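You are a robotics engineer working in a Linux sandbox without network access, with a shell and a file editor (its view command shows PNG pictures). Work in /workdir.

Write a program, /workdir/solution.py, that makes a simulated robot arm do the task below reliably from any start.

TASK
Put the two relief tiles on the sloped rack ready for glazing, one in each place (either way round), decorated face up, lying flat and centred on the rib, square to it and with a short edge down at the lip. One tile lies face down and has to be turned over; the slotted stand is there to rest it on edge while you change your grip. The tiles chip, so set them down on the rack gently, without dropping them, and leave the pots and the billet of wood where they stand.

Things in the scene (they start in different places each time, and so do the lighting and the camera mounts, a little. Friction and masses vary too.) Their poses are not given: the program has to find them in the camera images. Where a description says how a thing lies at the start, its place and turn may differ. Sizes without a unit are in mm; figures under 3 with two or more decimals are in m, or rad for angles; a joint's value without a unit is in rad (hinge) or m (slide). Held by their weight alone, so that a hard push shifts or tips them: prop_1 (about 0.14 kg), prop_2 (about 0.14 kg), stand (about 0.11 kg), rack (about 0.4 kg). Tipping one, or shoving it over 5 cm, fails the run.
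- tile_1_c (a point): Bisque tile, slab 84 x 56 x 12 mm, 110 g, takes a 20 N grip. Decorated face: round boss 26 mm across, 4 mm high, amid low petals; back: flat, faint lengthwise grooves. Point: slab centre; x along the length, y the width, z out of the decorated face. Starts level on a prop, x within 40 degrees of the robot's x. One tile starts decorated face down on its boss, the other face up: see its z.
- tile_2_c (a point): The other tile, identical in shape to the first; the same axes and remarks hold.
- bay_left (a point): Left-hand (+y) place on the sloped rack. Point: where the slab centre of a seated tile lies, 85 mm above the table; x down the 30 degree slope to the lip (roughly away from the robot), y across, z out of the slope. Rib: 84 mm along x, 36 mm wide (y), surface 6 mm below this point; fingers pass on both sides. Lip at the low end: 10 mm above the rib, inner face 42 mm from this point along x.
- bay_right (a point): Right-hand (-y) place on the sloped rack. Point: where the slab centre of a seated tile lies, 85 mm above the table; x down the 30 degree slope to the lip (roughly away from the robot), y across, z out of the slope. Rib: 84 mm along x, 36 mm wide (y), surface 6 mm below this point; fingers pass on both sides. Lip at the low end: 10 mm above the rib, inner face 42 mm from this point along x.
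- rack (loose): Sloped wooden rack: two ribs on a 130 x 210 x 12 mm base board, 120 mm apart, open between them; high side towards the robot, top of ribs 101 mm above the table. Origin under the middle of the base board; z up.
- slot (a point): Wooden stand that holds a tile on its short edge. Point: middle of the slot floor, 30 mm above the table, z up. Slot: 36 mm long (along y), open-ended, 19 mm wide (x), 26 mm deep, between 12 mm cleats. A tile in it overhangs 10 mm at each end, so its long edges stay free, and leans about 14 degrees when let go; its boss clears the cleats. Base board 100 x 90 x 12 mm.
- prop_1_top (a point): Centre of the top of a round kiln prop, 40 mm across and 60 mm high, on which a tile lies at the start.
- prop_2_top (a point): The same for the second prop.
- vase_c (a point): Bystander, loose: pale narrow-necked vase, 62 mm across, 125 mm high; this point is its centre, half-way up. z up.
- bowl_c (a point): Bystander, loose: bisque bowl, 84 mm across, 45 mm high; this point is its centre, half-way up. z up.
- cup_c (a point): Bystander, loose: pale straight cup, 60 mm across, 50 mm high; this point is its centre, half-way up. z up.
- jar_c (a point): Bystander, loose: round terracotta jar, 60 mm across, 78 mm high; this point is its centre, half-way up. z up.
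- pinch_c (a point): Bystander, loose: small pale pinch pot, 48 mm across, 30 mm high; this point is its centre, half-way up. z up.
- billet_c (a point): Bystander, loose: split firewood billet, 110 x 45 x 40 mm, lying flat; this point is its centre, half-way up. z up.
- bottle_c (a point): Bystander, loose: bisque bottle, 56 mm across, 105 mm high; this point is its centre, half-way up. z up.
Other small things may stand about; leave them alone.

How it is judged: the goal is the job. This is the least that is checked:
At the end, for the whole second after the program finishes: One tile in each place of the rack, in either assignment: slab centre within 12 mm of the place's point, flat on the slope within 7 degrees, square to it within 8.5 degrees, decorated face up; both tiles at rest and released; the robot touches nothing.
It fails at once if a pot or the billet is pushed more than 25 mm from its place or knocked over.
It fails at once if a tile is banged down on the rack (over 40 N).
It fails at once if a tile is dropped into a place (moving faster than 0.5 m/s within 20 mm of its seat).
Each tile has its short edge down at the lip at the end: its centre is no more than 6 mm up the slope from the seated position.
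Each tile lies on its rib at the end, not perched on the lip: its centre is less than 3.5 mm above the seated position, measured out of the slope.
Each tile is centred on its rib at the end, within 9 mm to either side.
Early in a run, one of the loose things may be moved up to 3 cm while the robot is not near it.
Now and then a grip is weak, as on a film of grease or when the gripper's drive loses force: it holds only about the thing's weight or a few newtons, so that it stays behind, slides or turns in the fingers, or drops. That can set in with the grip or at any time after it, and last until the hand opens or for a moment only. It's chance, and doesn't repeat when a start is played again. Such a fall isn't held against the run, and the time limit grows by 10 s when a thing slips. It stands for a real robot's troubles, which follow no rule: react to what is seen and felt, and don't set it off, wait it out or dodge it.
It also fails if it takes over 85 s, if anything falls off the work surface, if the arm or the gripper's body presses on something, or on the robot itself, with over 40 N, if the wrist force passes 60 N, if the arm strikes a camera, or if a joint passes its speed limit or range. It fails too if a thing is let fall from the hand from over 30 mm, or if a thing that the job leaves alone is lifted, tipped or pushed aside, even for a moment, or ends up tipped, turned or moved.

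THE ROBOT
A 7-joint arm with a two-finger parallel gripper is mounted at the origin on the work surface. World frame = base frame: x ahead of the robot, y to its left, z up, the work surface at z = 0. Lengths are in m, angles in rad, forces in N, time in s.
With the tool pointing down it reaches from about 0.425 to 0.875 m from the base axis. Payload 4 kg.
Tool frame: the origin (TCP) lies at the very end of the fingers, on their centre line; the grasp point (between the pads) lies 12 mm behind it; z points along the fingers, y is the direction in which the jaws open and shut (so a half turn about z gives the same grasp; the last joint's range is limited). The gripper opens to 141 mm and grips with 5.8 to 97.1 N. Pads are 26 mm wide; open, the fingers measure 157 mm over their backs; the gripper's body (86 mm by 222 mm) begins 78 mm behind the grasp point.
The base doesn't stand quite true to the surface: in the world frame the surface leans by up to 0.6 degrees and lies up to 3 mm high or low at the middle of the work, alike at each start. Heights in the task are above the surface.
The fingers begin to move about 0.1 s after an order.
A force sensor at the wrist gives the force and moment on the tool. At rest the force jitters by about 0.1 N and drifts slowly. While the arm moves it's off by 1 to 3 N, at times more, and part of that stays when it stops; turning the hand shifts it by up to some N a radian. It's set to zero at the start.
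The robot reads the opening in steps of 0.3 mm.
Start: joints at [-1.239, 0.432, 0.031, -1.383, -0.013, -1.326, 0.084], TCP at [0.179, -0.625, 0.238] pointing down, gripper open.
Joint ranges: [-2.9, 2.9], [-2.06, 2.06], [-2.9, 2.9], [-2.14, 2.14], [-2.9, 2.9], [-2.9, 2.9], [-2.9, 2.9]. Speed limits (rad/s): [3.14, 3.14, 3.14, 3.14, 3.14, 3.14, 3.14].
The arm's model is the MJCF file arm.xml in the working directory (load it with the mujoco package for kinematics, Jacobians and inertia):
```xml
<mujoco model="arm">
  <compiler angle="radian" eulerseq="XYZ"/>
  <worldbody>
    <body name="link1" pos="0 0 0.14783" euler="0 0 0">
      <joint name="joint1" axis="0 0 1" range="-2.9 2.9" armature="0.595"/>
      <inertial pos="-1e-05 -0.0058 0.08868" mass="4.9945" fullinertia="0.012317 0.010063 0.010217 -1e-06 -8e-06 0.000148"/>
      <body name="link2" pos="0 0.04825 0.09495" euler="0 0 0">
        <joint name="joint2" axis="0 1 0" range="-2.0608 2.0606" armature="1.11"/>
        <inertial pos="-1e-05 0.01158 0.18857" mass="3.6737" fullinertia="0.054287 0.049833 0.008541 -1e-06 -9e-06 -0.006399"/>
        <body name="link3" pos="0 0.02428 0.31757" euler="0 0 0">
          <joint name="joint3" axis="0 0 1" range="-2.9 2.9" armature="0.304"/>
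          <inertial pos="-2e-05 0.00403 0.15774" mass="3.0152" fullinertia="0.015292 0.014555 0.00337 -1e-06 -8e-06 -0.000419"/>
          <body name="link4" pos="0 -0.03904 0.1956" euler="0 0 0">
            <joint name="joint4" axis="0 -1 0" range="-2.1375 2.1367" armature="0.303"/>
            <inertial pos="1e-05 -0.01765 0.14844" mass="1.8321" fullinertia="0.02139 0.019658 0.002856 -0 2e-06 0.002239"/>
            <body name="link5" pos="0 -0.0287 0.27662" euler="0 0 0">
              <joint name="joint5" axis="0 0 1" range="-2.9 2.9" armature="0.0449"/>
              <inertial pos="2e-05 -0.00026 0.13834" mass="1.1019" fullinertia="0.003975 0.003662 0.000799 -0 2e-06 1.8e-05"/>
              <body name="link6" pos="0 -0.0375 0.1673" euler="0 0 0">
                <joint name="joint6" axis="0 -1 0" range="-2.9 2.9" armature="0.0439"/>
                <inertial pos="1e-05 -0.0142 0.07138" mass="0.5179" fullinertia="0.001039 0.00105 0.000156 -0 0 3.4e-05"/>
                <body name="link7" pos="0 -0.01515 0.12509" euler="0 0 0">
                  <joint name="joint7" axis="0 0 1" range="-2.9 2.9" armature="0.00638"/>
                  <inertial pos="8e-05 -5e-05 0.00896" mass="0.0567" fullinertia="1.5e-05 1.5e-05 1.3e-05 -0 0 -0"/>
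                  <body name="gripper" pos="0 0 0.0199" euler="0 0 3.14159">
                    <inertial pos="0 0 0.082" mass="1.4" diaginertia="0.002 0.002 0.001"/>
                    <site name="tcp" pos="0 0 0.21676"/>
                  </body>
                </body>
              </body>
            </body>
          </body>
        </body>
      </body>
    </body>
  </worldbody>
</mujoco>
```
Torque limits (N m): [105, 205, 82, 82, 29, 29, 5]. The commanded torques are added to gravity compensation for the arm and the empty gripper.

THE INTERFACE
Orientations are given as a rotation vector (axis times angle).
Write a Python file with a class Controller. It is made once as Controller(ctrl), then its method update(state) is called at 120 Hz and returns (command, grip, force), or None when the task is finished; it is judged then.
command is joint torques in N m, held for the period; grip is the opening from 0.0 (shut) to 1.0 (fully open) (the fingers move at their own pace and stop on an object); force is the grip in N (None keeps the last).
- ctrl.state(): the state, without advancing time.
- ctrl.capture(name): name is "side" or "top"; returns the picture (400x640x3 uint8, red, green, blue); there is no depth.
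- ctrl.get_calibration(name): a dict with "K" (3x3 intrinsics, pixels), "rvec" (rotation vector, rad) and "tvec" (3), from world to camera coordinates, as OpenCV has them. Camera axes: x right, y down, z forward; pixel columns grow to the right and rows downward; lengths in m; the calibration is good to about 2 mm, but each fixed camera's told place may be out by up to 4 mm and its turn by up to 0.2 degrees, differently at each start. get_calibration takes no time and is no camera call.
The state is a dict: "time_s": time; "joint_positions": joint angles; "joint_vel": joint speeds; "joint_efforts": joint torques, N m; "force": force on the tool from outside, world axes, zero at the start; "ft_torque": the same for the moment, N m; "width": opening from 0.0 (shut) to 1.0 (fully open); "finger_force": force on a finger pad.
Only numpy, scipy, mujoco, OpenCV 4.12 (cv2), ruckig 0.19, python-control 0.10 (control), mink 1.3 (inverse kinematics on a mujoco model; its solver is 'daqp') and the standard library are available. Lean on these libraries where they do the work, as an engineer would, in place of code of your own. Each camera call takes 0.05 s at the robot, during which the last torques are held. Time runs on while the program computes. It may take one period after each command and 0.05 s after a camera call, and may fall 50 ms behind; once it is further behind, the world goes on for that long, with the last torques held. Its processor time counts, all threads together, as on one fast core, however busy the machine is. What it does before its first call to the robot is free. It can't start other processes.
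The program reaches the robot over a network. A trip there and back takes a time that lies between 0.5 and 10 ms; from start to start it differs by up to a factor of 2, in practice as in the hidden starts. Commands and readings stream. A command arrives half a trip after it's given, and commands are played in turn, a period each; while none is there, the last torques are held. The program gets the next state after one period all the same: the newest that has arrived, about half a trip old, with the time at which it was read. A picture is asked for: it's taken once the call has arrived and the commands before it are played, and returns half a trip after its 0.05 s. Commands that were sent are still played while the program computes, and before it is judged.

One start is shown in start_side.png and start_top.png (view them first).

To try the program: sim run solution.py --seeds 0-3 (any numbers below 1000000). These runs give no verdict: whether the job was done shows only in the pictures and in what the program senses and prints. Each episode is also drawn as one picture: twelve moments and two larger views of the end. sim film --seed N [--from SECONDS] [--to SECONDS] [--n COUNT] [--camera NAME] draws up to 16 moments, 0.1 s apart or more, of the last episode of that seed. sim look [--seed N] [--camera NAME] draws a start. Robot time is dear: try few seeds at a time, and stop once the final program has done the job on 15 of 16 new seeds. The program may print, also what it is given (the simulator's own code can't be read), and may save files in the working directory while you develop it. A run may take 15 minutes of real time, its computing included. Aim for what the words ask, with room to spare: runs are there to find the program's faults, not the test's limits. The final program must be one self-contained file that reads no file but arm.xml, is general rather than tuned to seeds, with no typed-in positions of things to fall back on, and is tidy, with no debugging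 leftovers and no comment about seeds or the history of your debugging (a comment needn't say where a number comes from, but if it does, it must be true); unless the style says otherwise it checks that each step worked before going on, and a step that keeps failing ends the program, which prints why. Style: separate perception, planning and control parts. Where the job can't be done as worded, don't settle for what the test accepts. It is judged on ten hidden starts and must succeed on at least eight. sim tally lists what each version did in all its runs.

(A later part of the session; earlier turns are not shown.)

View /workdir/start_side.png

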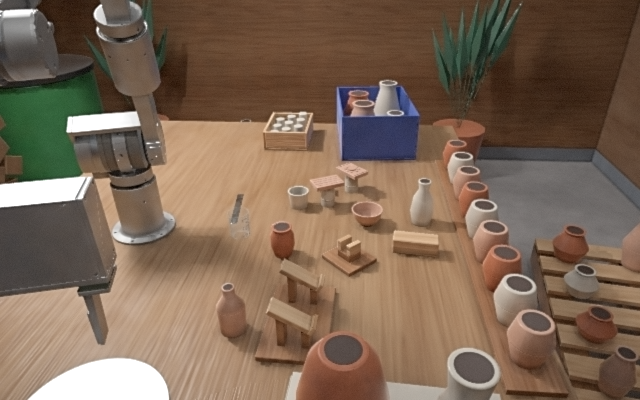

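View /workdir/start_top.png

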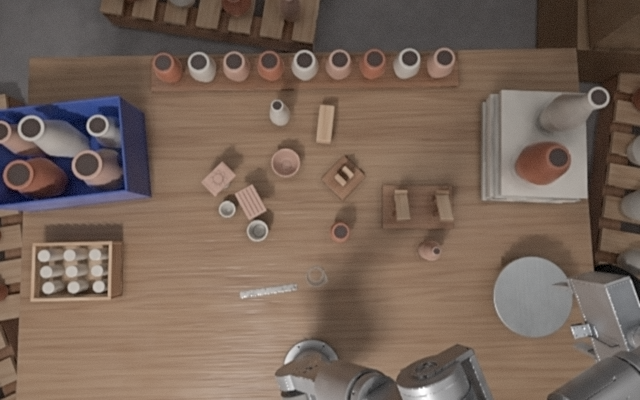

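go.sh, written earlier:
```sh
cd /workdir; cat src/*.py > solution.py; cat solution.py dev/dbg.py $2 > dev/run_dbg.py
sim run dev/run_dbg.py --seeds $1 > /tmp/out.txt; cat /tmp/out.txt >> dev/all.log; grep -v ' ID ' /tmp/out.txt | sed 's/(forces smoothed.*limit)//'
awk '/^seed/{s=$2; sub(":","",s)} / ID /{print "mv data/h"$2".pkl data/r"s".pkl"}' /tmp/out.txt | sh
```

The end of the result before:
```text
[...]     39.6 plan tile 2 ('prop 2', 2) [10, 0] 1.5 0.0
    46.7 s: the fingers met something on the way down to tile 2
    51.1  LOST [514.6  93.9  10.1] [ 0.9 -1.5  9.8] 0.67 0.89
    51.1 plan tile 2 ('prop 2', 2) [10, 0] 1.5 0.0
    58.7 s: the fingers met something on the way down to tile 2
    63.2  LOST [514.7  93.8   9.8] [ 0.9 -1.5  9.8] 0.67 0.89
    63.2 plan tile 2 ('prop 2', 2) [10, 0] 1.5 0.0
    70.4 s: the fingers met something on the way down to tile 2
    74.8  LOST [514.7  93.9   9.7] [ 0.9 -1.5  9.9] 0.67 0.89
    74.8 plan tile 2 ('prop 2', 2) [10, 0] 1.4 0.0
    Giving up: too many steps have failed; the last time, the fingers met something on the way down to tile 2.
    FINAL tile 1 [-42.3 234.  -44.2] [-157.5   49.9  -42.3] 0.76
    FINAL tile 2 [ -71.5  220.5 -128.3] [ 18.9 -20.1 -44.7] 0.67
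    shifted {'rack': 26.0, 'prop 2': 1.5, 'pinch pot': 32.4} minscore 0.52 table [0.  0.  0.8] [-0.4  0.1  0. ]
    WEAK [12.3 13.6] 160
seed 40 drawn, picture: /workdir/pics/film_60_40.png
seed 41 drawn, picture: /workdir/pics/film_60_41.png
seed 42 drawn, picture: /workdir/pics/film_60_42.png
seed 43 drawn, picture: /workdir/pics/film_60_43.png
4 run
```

```bash
cd /workdir; cat > dev/sc.py <<'E'
from v import *
ims=[]
for a in sys.argv[1:]:
    s,t,n=a.split(':');L,pics,cams=pickle.load(open(f'data/r{s}.pkl','rb'))
    i=np.argmin([abs(p['state']['time_s']-float(t)) for p in pics]);P=pics[min(i+1,len(pics)-1)]['poses'] or pics[3]['poses']
    for v in views(pics[i],cams):
        ims+=[crop(v,it,P[n][:3,3],60,4) for it in([],[(SHAPES[k],p) for k,p in P.items()])]
cv2.imwrite('pics/z1.png',grid(ims,4))
E
python dev/v.py 43 20 26; python dev/sc.py "43:0:tile 2" "43:16:tile 2" "43:27:tile 2" "40:49.6:stand"; grep -A40 'seed 40: ran' /tmp/out.txt | grep held
```

View /workdir/pics/z1.png

View /workdir/pics/p.png

```text
    11.6  held [-1.1  0.  -0.4] [ 0.   0.1 -0. ] 0.40 0.60 1.2
    14.3  held [-2.1  0.  -0.7] [-0.   0.2  0. ] 0.47 0.38 2.3
    25.2  held [-0.7 -0.   1.8] [-0. -0.  0.] 0.66 0.64 2.0
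    41.1  held [0.2 0.  0.6] [-0.  -0.2  0. ] 0.65 0.56 0.7
    44.6  held [-0.4 -0.  -0.7] [-0.   0.3 -0. ] 0.47 0.66 1.0
    56.6  held [-6.1 -0.  -4.2] [ 0.  -7.7  0. ] 0.65 0.13 11.9
    58.4  held [ 0.  -0.   0.4] [-0.  -0.1  0. ] 0.63 0.15 0.4
    67.6  held [-0.   0.   2.4] [ 0.  -0.2 -0. ] 0.58 0.14 2.5
    72.1  held [-0.  -0.   2.2] [ 0.  -0.2  0. ] 0.63 0.46 2.4
```

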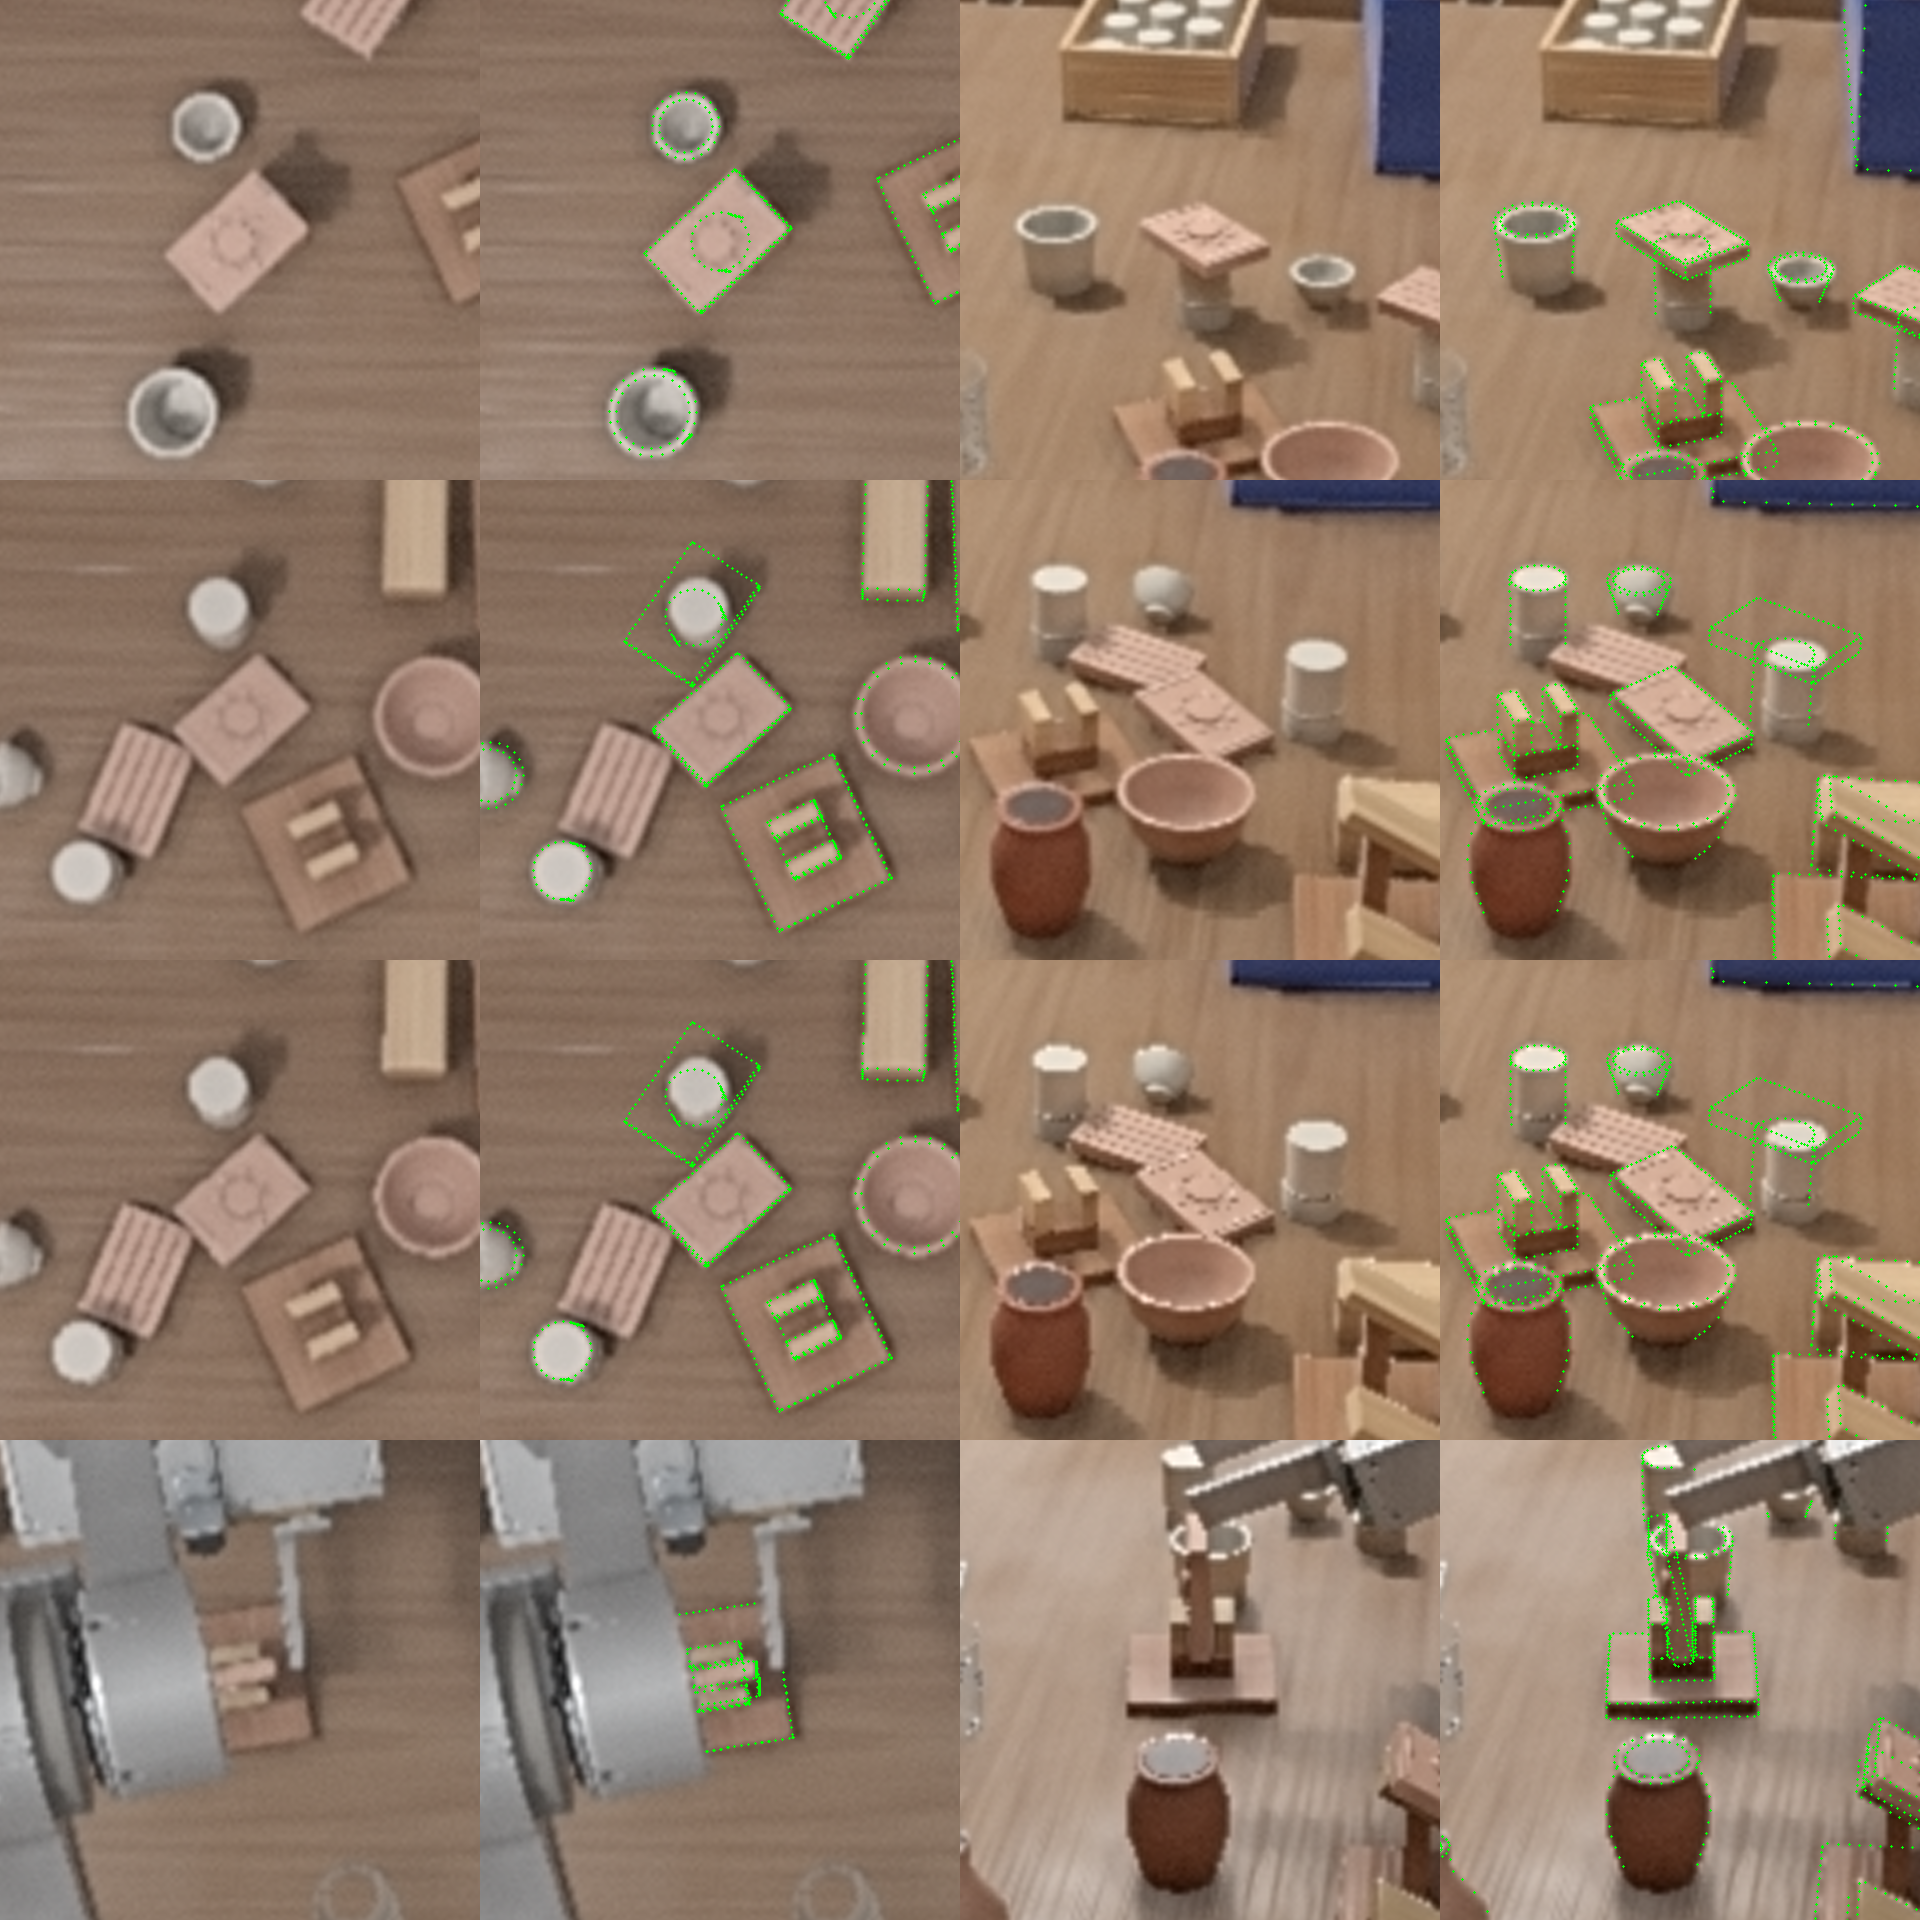

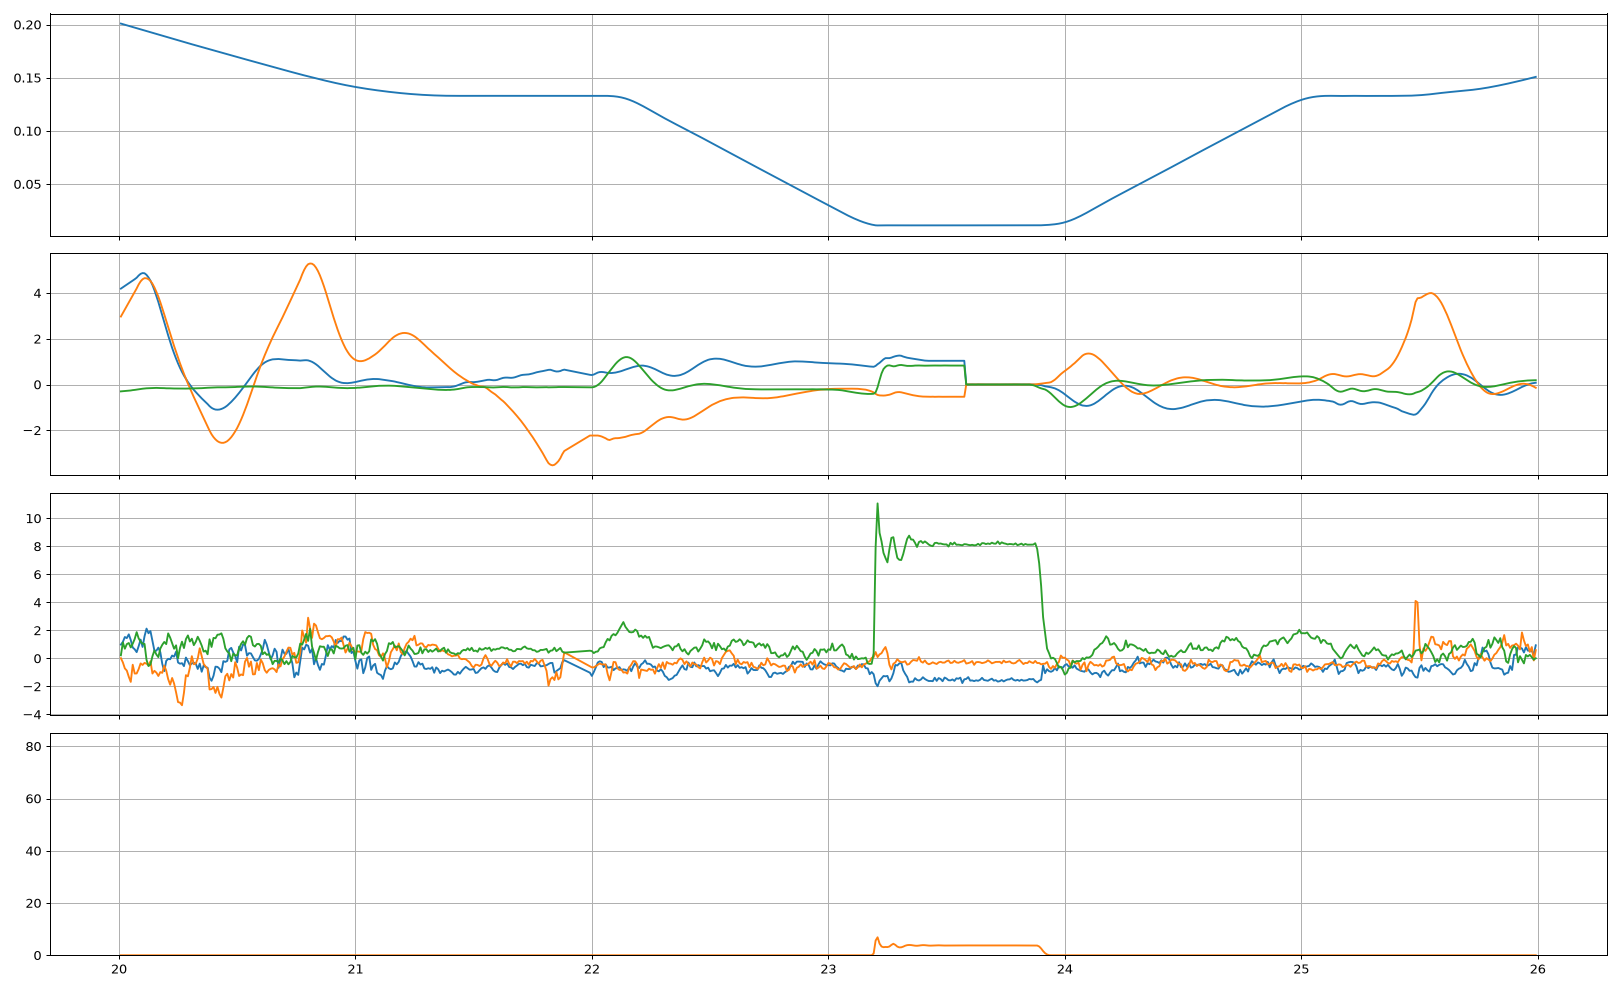

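```bash
cd /workdir; PYTHONPATH=dev python - <<'E'
from ed import *
span(C,"def find_tile_in_slot","def find_lost_tile",'''def find_tile_in_slot(scene, tile, views, upright):
    """The tile on its edge in the stand: upright as it was let go, unless it clearly leans."""
    pivot, blockers = shift(x=(TILE_LENGTH - SLOT_DEPTH) / 2), scene.boxes(tile)
    fits = {lean: fit(TILE, upright @ pivot @ turn(y=lean * DEG) @ inverse(pivot), views, blockers, IN_SLOT)
            for lean in (0, 14, -14)}
    return fits[max(fits, key=lambda lean: scene.merit(tile, fits[lean], views) - 0.01 * abs(lean))]


''')
sub(C,"IN_SLOT = doubt(0.1, 0.1, 2, 0.3, 3, 0.1)","IN_SLOT = doubt(0.15, 0.2, 1.5, 0.2, 0.5, 0.1)")
sub(F,"find_tile_in_slot(on_floor, views, blockers)","find_tile_in_slot(scene, tile, views, on_floor)")
sub('/workdir/dev/dbg.py',"def find_tile_in_slot(e,v,b):\n    f=_p(e,v,b)","def find_tile_in_slot(sc,t,v,e):\n    f=_p(sc,t,v,e)")
sub(F,'''        scene.record(self.tile, find_lost_tile(scene, self.tile, views, guesses))
''','''        scene.record(self.tile, find_lost_tile(scene, self.tile, views, guesses))
        for other in TILES.keys() - {self.tile}:
            stayed = fit(TILE, scene.poses[other], views, scene.boxes(other), SLID)
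            if scene.merit(other, stayed, views) < 1.5 * CREDIBLE:
                scene.record(other, find_lost_tile(scene, other, views, [stayed.pose]))
''')
sub(F,"and search for the tile.","and search for the tile and whatever it has struck.")
sub(D,"scene, tile, q):\n        self.arm, self.collisions, self.scene, self.tile, self.q = arm, collisions, scene, tile, q\n",'''scene, tile, q, failed_picks):
        """The arm starts at q; failed_picks are tool poses at which gripping has not worked."""
        self.arm, self.collisions, self.scene, self.tile = arm, collisions, scene, tile
        self.q, self.failed_picks = q, failed_picks
''')
sub(D,'''                    options.append((before.cost''','''                    cost += 6 * sum(alike(tools[0], failed) for failed in self.failed_picks)
                    options.append((before.cost''')
sub(D,"def gripped_width",'''def alike(tool, other):
    """Whether two tool poses put the fingers in much the same places."""
    return distance(tool, other) < 15 * MM and abs(tool[:3, :3].T @ other[:3, :3]).diagonal().min() > 0.95


def gripped_width''')
sub(D,"if not any(self.chains.get(bay, self.NO_CHAIN).cost < 5 * self.TRANSFER_COST for bay in bays):","if self.failed_picks or all(self.chains.get(bay, self.NO_CHAIN).cost > 4.5 * self.TRANSFER_COST for bay in bays):")
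sub(F,"tile, self.robot.q)","tile, self.robot.q, self.failed_picks)")
sub(F,"that tile's frame.\n","that tile's frame.\n        self.failed_picks = []\n")
sub(F,'''        self.tile, self.grip = tile, transfer.grip
        tool = self.scene.poses[tile] @ transfer.relabel @ transfer.grip
''','''        self.tile = tile
        tool = self.scene.poses[tile] @ transfer.relabel @ transfer.grip
        self.failed_picks.append(tool)
''')
sub(F,"            yield from robot.close(","            self.grip = transfer.grip\n            yield from robot.close(")
sub(F,"            if robot.holding_firmly:\n","            self.failed_picks.clear()\n            if robot.holding_firmly:\n")
sub(E,"    GRIP_FORCE =","    EMPTY_HANDED_PACE = 1.25\n    GRIP_FORCE =")
sub(E,"def follow(self, path, tool_speed=0.6, until=lambda: False, settle=0.1):","def follow(self, path, tool_speed, until, settle, pace=1.0):")
sub(E,"acceleration = 1 / demand","acceleration = pace ** 2 / demand")
sub(E,'''[min(1 / demand(1, self.JOINT_SPEED, tool_speed),
                                 demand''','''[pace * min(1 / demand(1, self.JOINT_SPEED, tool_speed),
                                        demand''')
sub(E,"    def move_straight",'''    def travel(self, path):
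        """A long move through free air, which ends early if the tile is lost."""
        pace = 1.0 if self.carrying else self.EMPTY_HANDED_PACE
        yield from self.follow(path, self.TRAVEL_SPEED, lambda: self.carrying and not self.holding, 0.35, pace)

    def move_straight''')
sub(E,"    TOOL_ACCELERATION = 1.0","    TRAVEL_SPEED, TOOL_ACCELERATION = 0.6, 1.1")
sub(F,"robot.follow(path, until=lambda: robot.carrying and not robot.holding, settle=0.35)","robot.travel(path)")
sub(F,"robot.follow(arch(robot.q, next(self.arm.postures(pose)), 0), 0.8, settle=0.4)","robot.travel(arch(robot.q, next(self.arm.postures(pose)), 0))\n            yield from robot.hold(0.3)")
sub(F,"self.travel(self.parked)","self.step_aside()")
sub(F,"    def withdraw",'''    def step_aside(self):
        """Go back to where the arm started, which leaves both cameras a clear view."""
        yield from self.travel(np.r_[self.parked[:6], self.robot.q[6]])

    def withdraw''')
E
sh dev/go.sh 43-46 dev/drop.py | grep -v 'held\|inbay'
```

```text
seed 43: ran (69.59 s, 7.19 s of it while the program computed)
  peaks : {'wrist_N': 3.58, 'joint_speed': 0.83}
  printed:
    5.3  MOVED rack [ 0.1 26.1 -0. ]
    5.3 s: rack moved
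    5.3 plan tile 2 ('rack', 0) [0, 30] 0.0 0.0
    INJECT at 12.0
    13.4 s: tile 2 has slipped out of the fingers
    15.9  LOST [518.6  99.4  14.8] [2.1 0.4 9.8] 0.65 0.93
    15.9  LOST [476.2 105.9  12.1] [ -0.3  -0.4 -10. ] 0.68 0.76
    15.9 plan tile 2 ('rack', 0) [4, 15] 1.8 0.0
    31.8   lower_into_bay [ 0.1 -0.3  0.3] [ 0.1  0.1 -0.3] Fmax 3.3 end 1.7
    33.5 plan tile 1 ('stand', 1) [39, 53] 1.6 0.1
    42.8 s: tile 1 has shifted in the fingers
    47.5   lower_straight [-0.1  0.3  0.4] [ 0.  -0.1  0.1] Fmax 2.8 end 1.6
    49.2  inslot [-0.  -0.   0.9] [-0.1  0.6  0. ] 0.52 0.93
    49.2 plan tile 1 ('rack', 1) [8, 52] 0.7 1.1
    63.9   lower_into_bay [ 0.4 -0.3 -0.3] [-0.1 -0.1  0. ] Fmax 3.8 end 2.3
    Both tiles are seated on the rack.
    FINAL tile 1 [ 0.8 -0.3 -0. ] [-0.  -0.  -0.3] 0.45
    FINAL tile 2 [ 0. -0. -0.] [-0.   0.  -0.5] 0.54
    shifted {'rack': 26.0, 'stand': 1.4, 'prop 2': 1.4} minscore 0.45 table [0.  0.  0.6] [-0.3  0.1  0. ]
    WEAK [12.1 13.4] 160
seed 44: stopped at 85.00 s: out of time (85.0 s, 7.67 s of it while the program computed)
  peaks : {'wrist_N': 4.44, 'joint_speed': 0.79}
  printed:
    5.1  MOVED rack [-7.7 22.8 -0. ]
    5.1 s: rack moved
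    5.1 plan tile 2 ('rack', 0) [15, 14] 0.0 0.0
    15.7   lower_into_bay [ 0.5 -0.3  0.9] [ 0.1  0.  -0.2] Fmax 3.3 end 0.9
    17.4 plan tile 1 ('stand', 1) [45, 45] 0.0 0.0
    29.1   lower_straight [-1.8 -0.5  0.3] [ 0.2 -0.1  0.1] Fmax 4.6 end 4.3
    30.8  inslot [-0.  -0.   0.1] [-0.  -0.3  0. ] 0.45 0.58
    30.8 plan tile 1 ('stand', 0) [0, 0] 0.1 0.1
    INJECT at 38.9
    39.6 s: tile 1 has slipped out of the fingers
    42.6  MOVED cup [1.5 8.4 0. ]
    42.6  LOST [488.7 122.3  12.3] [0.4 2.3 9.7] 0.67 0.84
    42.6 plan tile 1 ('prop 2', 0) [2, 15] 0.6 0.0
    56.5   lower_straight [ 0.6 -0.5  3. ] [-0.  -0.  -0.1] Fmax 5.4 end 5.0
    58.2 plan tile 1 ('rack', 1) [8, 22] 0.0 0.0
    69.0   lower_into_bay [ 0.  -0.4  4.4] [ 0.1  0.1 -0.2] Fmax 4.5 end 2.0
    72.5 s: the last check does not show tile 1 seated
    73.3  LOST [ 480.8 -389.6   91.9] [-4.6  0.9 -8.9] 0.70 0.86
    73.3 plan tile 1 ('stand', 1) [25, 37] 0.0 0.0
seed 45: stopped at 85.00 s: out of time (85.0 s, 11.38 s of it while the program computed)
  peaks : {'wrist_N': 3.99, 'joint_speed': 0.81}
  printed:
    5.5  MOVED rack [-18.3 -18.5   0. ]
    5.5 s: rack moved
    5.5 plan tile 1 ('rack', 0) [8, 23] 0.0 0.0
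    INJECT at 13.5
    14.0 s: tile 1 has slipped out of the fingers
    16.3  LOST [ 518.1 -296.4   25. ] [  0.   -0.1 -10. ] 0.66 0.84
    16.3 plan tile 2 ('stand', 0) [67, 22] 0.8 0.5
    31.0   lower_straight [-2.6 -0.9  0.6] [ 0.2 -0.1  0. ] Fmax 4.9 end 3.6
    32.8  inslot [ 0.  -0.  -0.4] [-0.  -0.4  0. ] 0.55 0.46
    32.8 plan tile 2 ('rack', 0) [30, 30] 0.0 0.2
    39.6 s: the grip on tile 2 is weak
    47.6   lower_into_bay [ 1.   0.2 -0.3] [-0. -0. -0.] Fmax 3.6 end 1.7
    49.4 plan tile 1 ('prop 2', 7) [1, 0] 6.1 0.0
    59.4  MOVED rack [11.5  1.   0. ]
    59.4 s: rack moved
    63.4   lower_straight [-0.3 -0.1 -0.5] [ 0. -0.  0.] Fmax 4.4 end 3.9
    65.1 plan tile 2 ('rack', 0) [7, 7] 0.0 0.0
    75.0   lower_into_bay [-0.4 -1.2  2.1] [ 0.1  0.  -0.2] Fmax 4.4 end 3.9
    76.7 plan tile 1 ('stand', 1) [38, 53] 0.2 0.0
seed 46: ran (64.02 s, 4.99 s of it while the program computed)
  peaks : {'wrist_N': 9.21, 'joint_speed': 0.79}
  printed:
    5.2  MOVED rack [-10.3  16.    0. ]
    5.2 s: rack moved
    5.2 plan tile 1 ('rack', 0) [0, 30] 0.0 0.0
    16.6   lower_into_bay [ 0.2 -0.1  0.8] [0.  0.1 0.1] Fmax 3.5 end 2.2
    18.3 plan tile 2 ('stand', 1) [38, 52] 0.9 0.0
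    INJECT at 25.0
    26.4 s: tile 2 has slipped out of the fingers
    29.7  LOST [594.5 186.1  67.4] [  0.3   0.3 -10. ] 0.68 1.00
    29.7 plan tile 2 ('stand', 1) [44, 45] 0.0 0.0
    42.8 s: tile 2 met something on the way down to the stand
    46.8 s: tile 2 met something on the way down to the stand
    50.7 s: tile 2 met something on the way down to the stand
    54.7 s: tile 2 met something on the way down to the stand
    58.6 s: tile 2 met something on the way down to the stand
    Giving up: too many steps have failed; the last time, tile 2 met something on the way down to the stand.
    FINAL tile 1 [-1.3 -0.2 -0. ] [-0.  -0.  -0.5] 0.64
    FINAL tile 2 [-77.7 304.1  35.4] [152.2   3.9 -88.8] 0.68
    shifted {'rack': 19.0, 'prop 1': 2.1} minscore 0.47 table [0.  0.  0.9] [-0.3  0.1  0. ]
    WEAK [25.3 26.4] 137
seed 43 drawn, picture: /workdir/pics/film_64_43.png
seed 44 drawn, picture: /workdir/pics/film_64_44.png
seed 45 drawn, picture: /workdir/pics/film_64_45.png
seed 46 drawn, picture: /workdir/pics/film_64_46.png
4 run
```

```bash
cd /workdir; grep -A40 'seed 46: ran' /tmp/out.txt | grep held; python dev/v.py 46 30 48; cp pics/z1.png pics/z2.png; python dev/sc.py "46:29.5:tile 2" "46:40:stand" ; sim film --seed 44 --from 42 --to 58 --n 2 --camera top
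```

View /workdir/pics/z1.png

View /workdir/pics/p.png

```text
    10.9  held [-0.7 -0.   0.5] [-0.  -0.2 -0. ] 0.46 0.56 0.9
    13.5  held [-1.4  0.   1.6] [ 0.  -0.1 -0. ] 0.58 0.33 2.2
    25.0  held [-0.8  0.   0.2] [ 0. -0.  0.] 0.39 0.54 0.8
    37.6  held [ 1.6 -0.  -1.9] [0. 0. 0.] 0.63 0.57 2.5
    41.0  held [4.1 0.  2.1] [-0.  -5.8 -0. ] 0.36 0.39 7.8
    44.9  held [0.2 0.  0.2] [ 0.  -0.3  0. ] 0.38 0.34 0.4
    48.9  held [-0.1  0.   0.2] [-0.  -0.2  0. ] 0.46 0.34 0.3
    52.8  held [-0.1  0.   0.2] [ 0.  -0.2 -0. ] 0.42 0.34 0.4
    56.8  held [-0.   0.   0.1] [ 0.  -0.2  0. ] 0.39 0.34 0.3
    60.7  held [-0.2  0.   0.3] [-0.  -0.3  0. ] 0.41 0.34 0.6
picture: /workdir/pics/part_0_44.png
```

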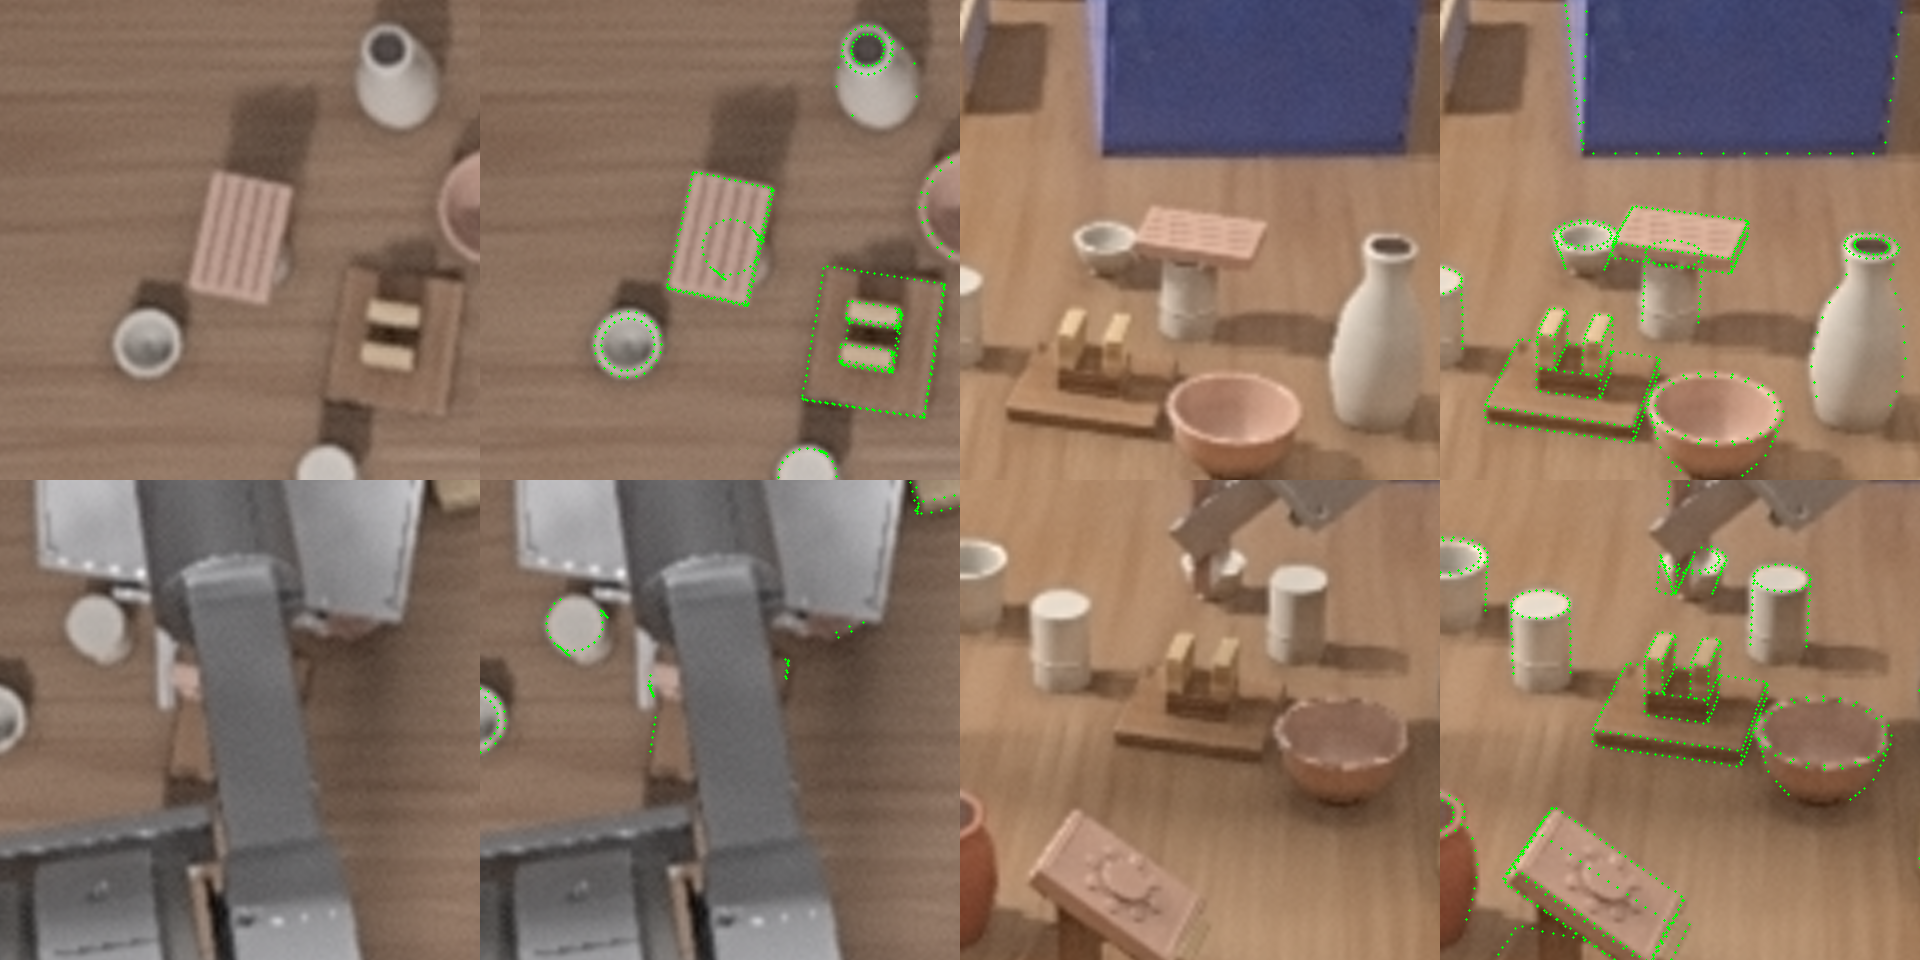

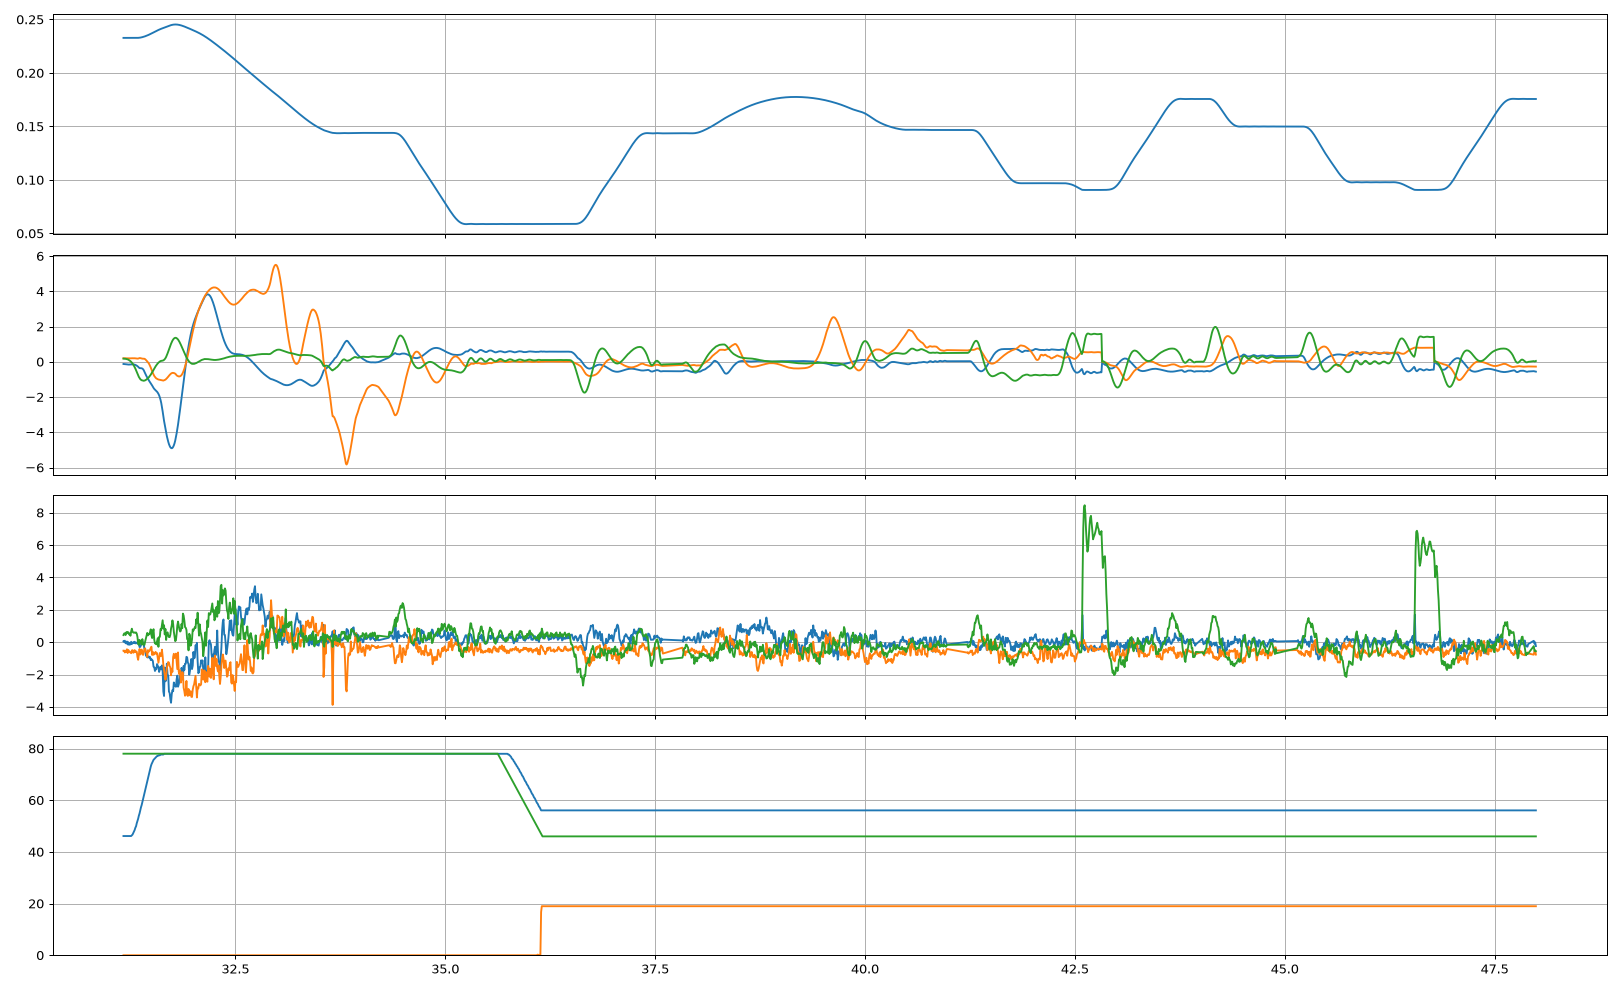

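```bash
cd /workdir; cat > /tmp/b.py <<'E'
import sys; sys.path.insert(0,'dev')
from common import *
R=[];prof=[]
for s in range(40):
    d=pickle.load(open(f'data/g{s}.pkl','rb'));d['top']=d['top'][:1];vs=load(d);v=vs[0]
    fs=sorted([fit(TILE,p,vs) for p in search(TILE,v,.068,HALF_TURN)],key=lambda f:-f.score)[:2]
    for f in fs:
        pose=fit(TILE,f.pose,[v]).pose
        P=np.array(list(itertools.product(range(-30,31,2),range(-18,19,2),[6])))*MM
        px,_,db=v.outline(Edges(apply(pose,P),pose[:3,0]));T=v.sample(v.tensor,px[None])[0];c=(T[:,:2]*db).sum()/T[:,2].sum()
        G=np.stack(np.meshgrid(np.arange(-30,31,2),np.arange(-19,20,1),[6],indexing='ij'),-1)[:,:,0]*MM
        I=v.sample(v.colour,v.camera.project(apply(pose,G)))[...,0];g=np.gradient(I,axis=1);
        R.append((c,(g.mean(0)**2).mean()/(g**2).mean()))
R=np.array(R);print(np.sort(R[:,0]).round(2));print(np.sort(R[:,1]).round(2))
E
OMP_NUM_THREADS=1 python /tmp/b.py
cat > dev/ba.py <<'E'
from v import *
runs=[]
for s in (1,2,5,11,21,25,40,41,42,43,46):
    L,pics,cams=pickle.load(open(f'data/r{s}.pkl','rb'));o=[];last=None
    for p in pics:
        q=p['state']['joint_positions']
        if last is not None and abs(q-last).max()<.1: continue
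        last=q;o.append((q,views(p,cams)))
    runs.append((o,cams,[Camera(pics[0][n+'_cal']) for n in('top','side')]))
pos0=arm.model.body_pos.copy()
def proj(g,w,q,c,cam0,K,P):
    arm.model.body_pos[2:9]=pos0[2:9]+g[16:37].reshape(7,3);T=arm.tool_pose(q+g[5:12]);arm.model.body_pos[:]=pos0
    P=P+np.c_[g[0]*P[:,0]/.0267,g[1]*P[:,1]/.111,g[2]*(P[:,2]+.162)/.055]
    cp=cam0@shift(*w[:3])@turn(*w[3:]);r=apply(inverse(cp)@T,P);u=r[:,:2]/r[:,2:];u=u*(1+g[12+c]+g[14+c]*(u**2).sum(1,keepdims=True))
    return u*K[0,0]+K[:2,2]
obs=[]
for r,(o,cams,told) in enumerate(runs):
    for q,vs in o:
        T=arm.tool_pose(q)
        for c,v in enumerate(vs):
            F=fit(HAND,T,[v],spread=doubt(2,2,2,.3,.3,.3));e=v.visible(HAND.edges(F.pose,v.camera.eye),[])
            if len(e.points)<20: continue
            px,n,_=v.outline(e);f,s=v.nearby_edges(e,np.arange(-3,3.1,.5));b=s*np.exp(-2*f**2);b/=b.sum(1,keepdims=True)+.25;w=b.sum(1)
            obs.append((r,q,c,told[c].pose,told[c].matrix,apply(inverse(F.pose),e.points),px+n*((b*f).sum(1)/(w+1e-9))[:,None],n*np.sqrt(w)[:,None]))
for name,sj,sf,sk,sp in(('none',0,0,0,0),('focal',0,.01,0,0),('focal+k',0,.01,.02,0),('joint',.005,0,0,0),('joint+f',.005,.01,0,0),('all',.005,.01,.02,.001)):
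    sg=np.r_[[.001]*3,0,0,[sj]*7,sf,sf,sk,sk,[sp]*21];sc=doubt(2.3,2.3,2.3,.11,.11,.11);N=37+12*len(runs);A=[];y=[];ids=[]
    for k,(r,q,c,cam,K,P,a,n) in enumerate(obs):
        f=lambda g,w:((proj(g,w,q,c,cam,K,P)-a)*n).sum(1);f0=f(sg*0,sc*0);J=np.zeros((len(P),N))
        for i in np.nonzero(sg)[0]: J[:,i]=f(np.eye(37)[i]*sg,sc*0)-f0
        for i in range(6): J[:,37+12*r+6*c+i]=f(sg*0,np.eye(6)[i]*sc)-f0
        A.append(J);y.append(-f0)
    AA=np.vstack(A);z=np.linalg.solve(AA.T@AA+np.eye(N),AA.T@np.concatenate(y));g=z[:37]*sg
    sh=[np.linalg.lstsq(o[7],b-J@z,rcond=None)[0] for o,J,b in zip(obs,A,y)]
    print(name,'%.0f'%((AA@z-np.concatenate(y))**2).sum(),'shift rms',np.sqrt(np.mean(np.square(sh),0)),'dims',g[:3]/MM,'q',g[5:12]*1e3,'f',g[12:16]*100,'cam mean',z[37:].reshape(-1,12).mean(0).round(1))
print(g[16:].reshape(7,3)/MM)
E
OMP_NUM_THREADS=1 python dev/ba.py
```

```text
[-0.16 -0.1  -0.09 -0.05 -0.04 -0.04 -0.02  0.01  0.01  0.01  0.01  0.02  0.02  0.02  0.02  0.02  0.04  0.05  0.06  0.07  0.08  0.08  0.09  0.09  0.09  0.11  0.11  0.12  0.13  0.13  0.14  0.14  0.15
  0.15  0.16  0.16  0.16  0.18  0.18  0.2   0.87  0.92  0.93  0.94  0.94  0.95  0.95  0.95  0.95  0.95  0.95  0.95  0.96  0.96  0.96  0.96  0.96  0.96  0.96  0.96  0.96  0.96  0.96  0.96  0.96  0.96
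  0.97  0.97  0.97  0.97  0.97  0.97  0.97  0.97  0.97  0.97  0.97  0.97  0.97  0.98]
[0.13 0.15 0.15 0.15 0.16 0.16 0.16 0.16 0.16 0.16 0.17 0.17 0.17 0.17 0.18 0.18 0.18 0.19 0.19 0.19 0.19 0.19 0.19 0.19 0.19 0.19 0.2  0.2  0.2  0.2  0.21 0.21 0.22 0.22 0.22 0.22 0.22 0.23 0.23
 0.24 0.87 0.87 0.89 0.89 0.89 0.89 0.9  0.9  0.9  0.9  0.9  0.91 0.91 0.91 0.91 0.91 0.91 0.91 0.92 0.92 0.92 0.92 0.92 0.93 0.93 0.93 0.93 0.93 0.93 0.93 0.93 0.93 0.93 0.93 0.93 0.95 0.95 0.95
 0.96 0.96]
none 3366 shift rms [0.302 0.536] dims [ 0.024 -0.218  0.084] q [0. 0. 0. 0. 0. 0. 0.] f [0. 0. 0. 0.] cam mean [-0.1 -0.7 -0.2 -0.3  0.3  0.1 -0.1  0.4  0.4 -0.2 -0.3  0.2]
focal 3363 shift rms [0.302 0.539] dims [ 0.023 -0.209  0.093] q [0. 0. 0. 0. 0. 0. 0.] f [ 0.002 -0.072  0.     0.   ] cam mean [-0.1 -0.7 -0.2 -0.3  0.3  0.1 -0.   0.4  0.6 -0.2 -0.3  0.2]
focal+k 3346 shift rms [0.281 0.505] dims [ 0.028 -0.197  0.074] q [0. 0. 0. 0. 0. 0. 0.] f [ 0.006 -0.07  -0.081  1.059] cam mean [-0.1 -0.7 -0.2 -0.2  0.2  0.1 -0.1  0.4  0.  -0.3 -0.3  0.2]
joint 3313 shift rms [0.3   0.512] dims [ 0.    -0.315  0.031] q [-0.115 -1.239 -0.098 -0.465  0.437 -1.409 -0.699] f [0. 0. 0. 0.] cam mean [-0.  -0.4 -0.2 -0.1  0.2  0.1 -0.3 -0.   0.6 -0.3 -0.3  0.2]
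joint+f 3306 shift rms [0.3   0.516] dims [ 0.001 -0.306  0.043] q [-0.205 -1.303 -0.069 -0.51   0.379 -1.33  -0.742] f [-0.001 -0.094  0.     0.   ] cam mean [-0.  -0.4 -0.2 -0.1  0.2  0.2 -0.3 -0.1  0.8 -0.5 -0.2  0.2]
all 3178 shift rms [0.264 0.461] dims [ 0.066 -0.251 -0.044] q [-1.263 -0.246  1.085  1.349  0.149 -3.55  -0.65 ] f [-0.057 -0.217 -0.114  1.5  ] cam mean [-0.  -0.6 -0.1 -0.1  0.1  0.1 -0.2 -0.1  0.2 -0.6 -0.3  0.2]
[[ 0.477  0.02  -0.57 ]
 [-0.562  0.02   0.187]
 [-0.776  0.051  0.187]
 [ 1.047  0.051  0.094]
 [-0.804  0.064  0.094]
 [-0.351  0.064  0.003]
 [-0.035  0.088  0.003]]
```

View /workdir/pics/part_0_44.png

```bash
cd /workdir; sed -i 's|R.append((c,.*|R.append((c,((T[:,:2]*db).sum(1)/(T[:,2]+1e-6)).mean()))|' /tmp/b.py; OMP_NUM_THREADS=1 python /tmp/b.py | tail -3
```

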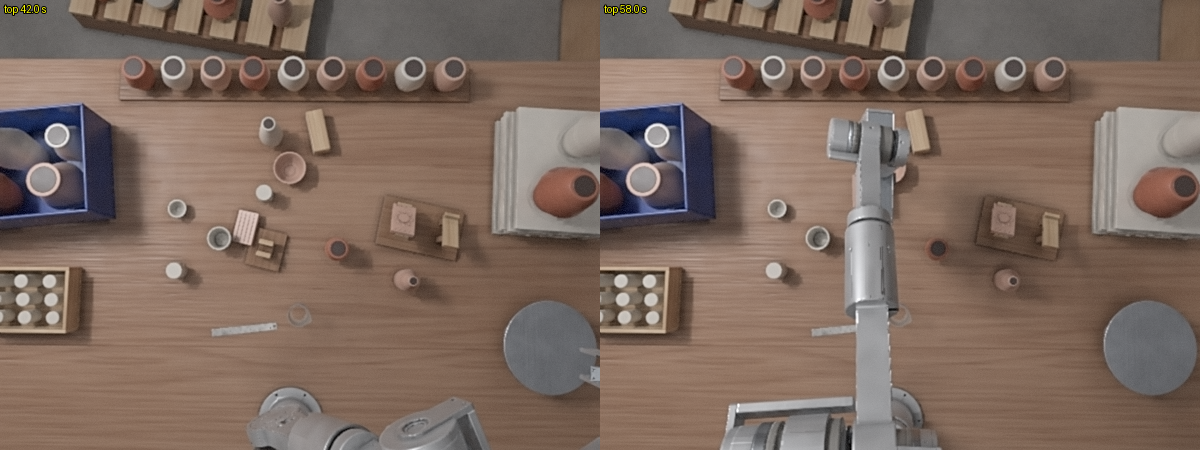

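```text
[-0.14 -0.14 -0.11 -0.11 -0.09 -0.09 -0.09 -0.08 -0.07 -0.07 -0.06 -0.06 -0.06 -0.06 -0.06 -0.06 -0.06 -0.06 -0.05 -0.05 -0.05 -0.04 -0.04 -0.04 -0.03 -0.03 -0.03 -0.03 -0.03 -0.02 -0.02 -0.02 -0.02
 -0.02 -0.02 -0.01 -0.    0.    0.01  0.02  0.84  0.9   0.92  0.92  0.92  0.92  0.93  0.93  0.94  0.94  0.94  0.94  0.94  0.94  0.94  0.94  0.94  0.95  0.95  0.95  0.95  0.95  0.95  0.95  0.95  0.95
  0.95  0.95  0.95  0.95  0.95  0.96  0.96  0.96  0.96  0.96  0.96  0.97  0.97  0.97]
```

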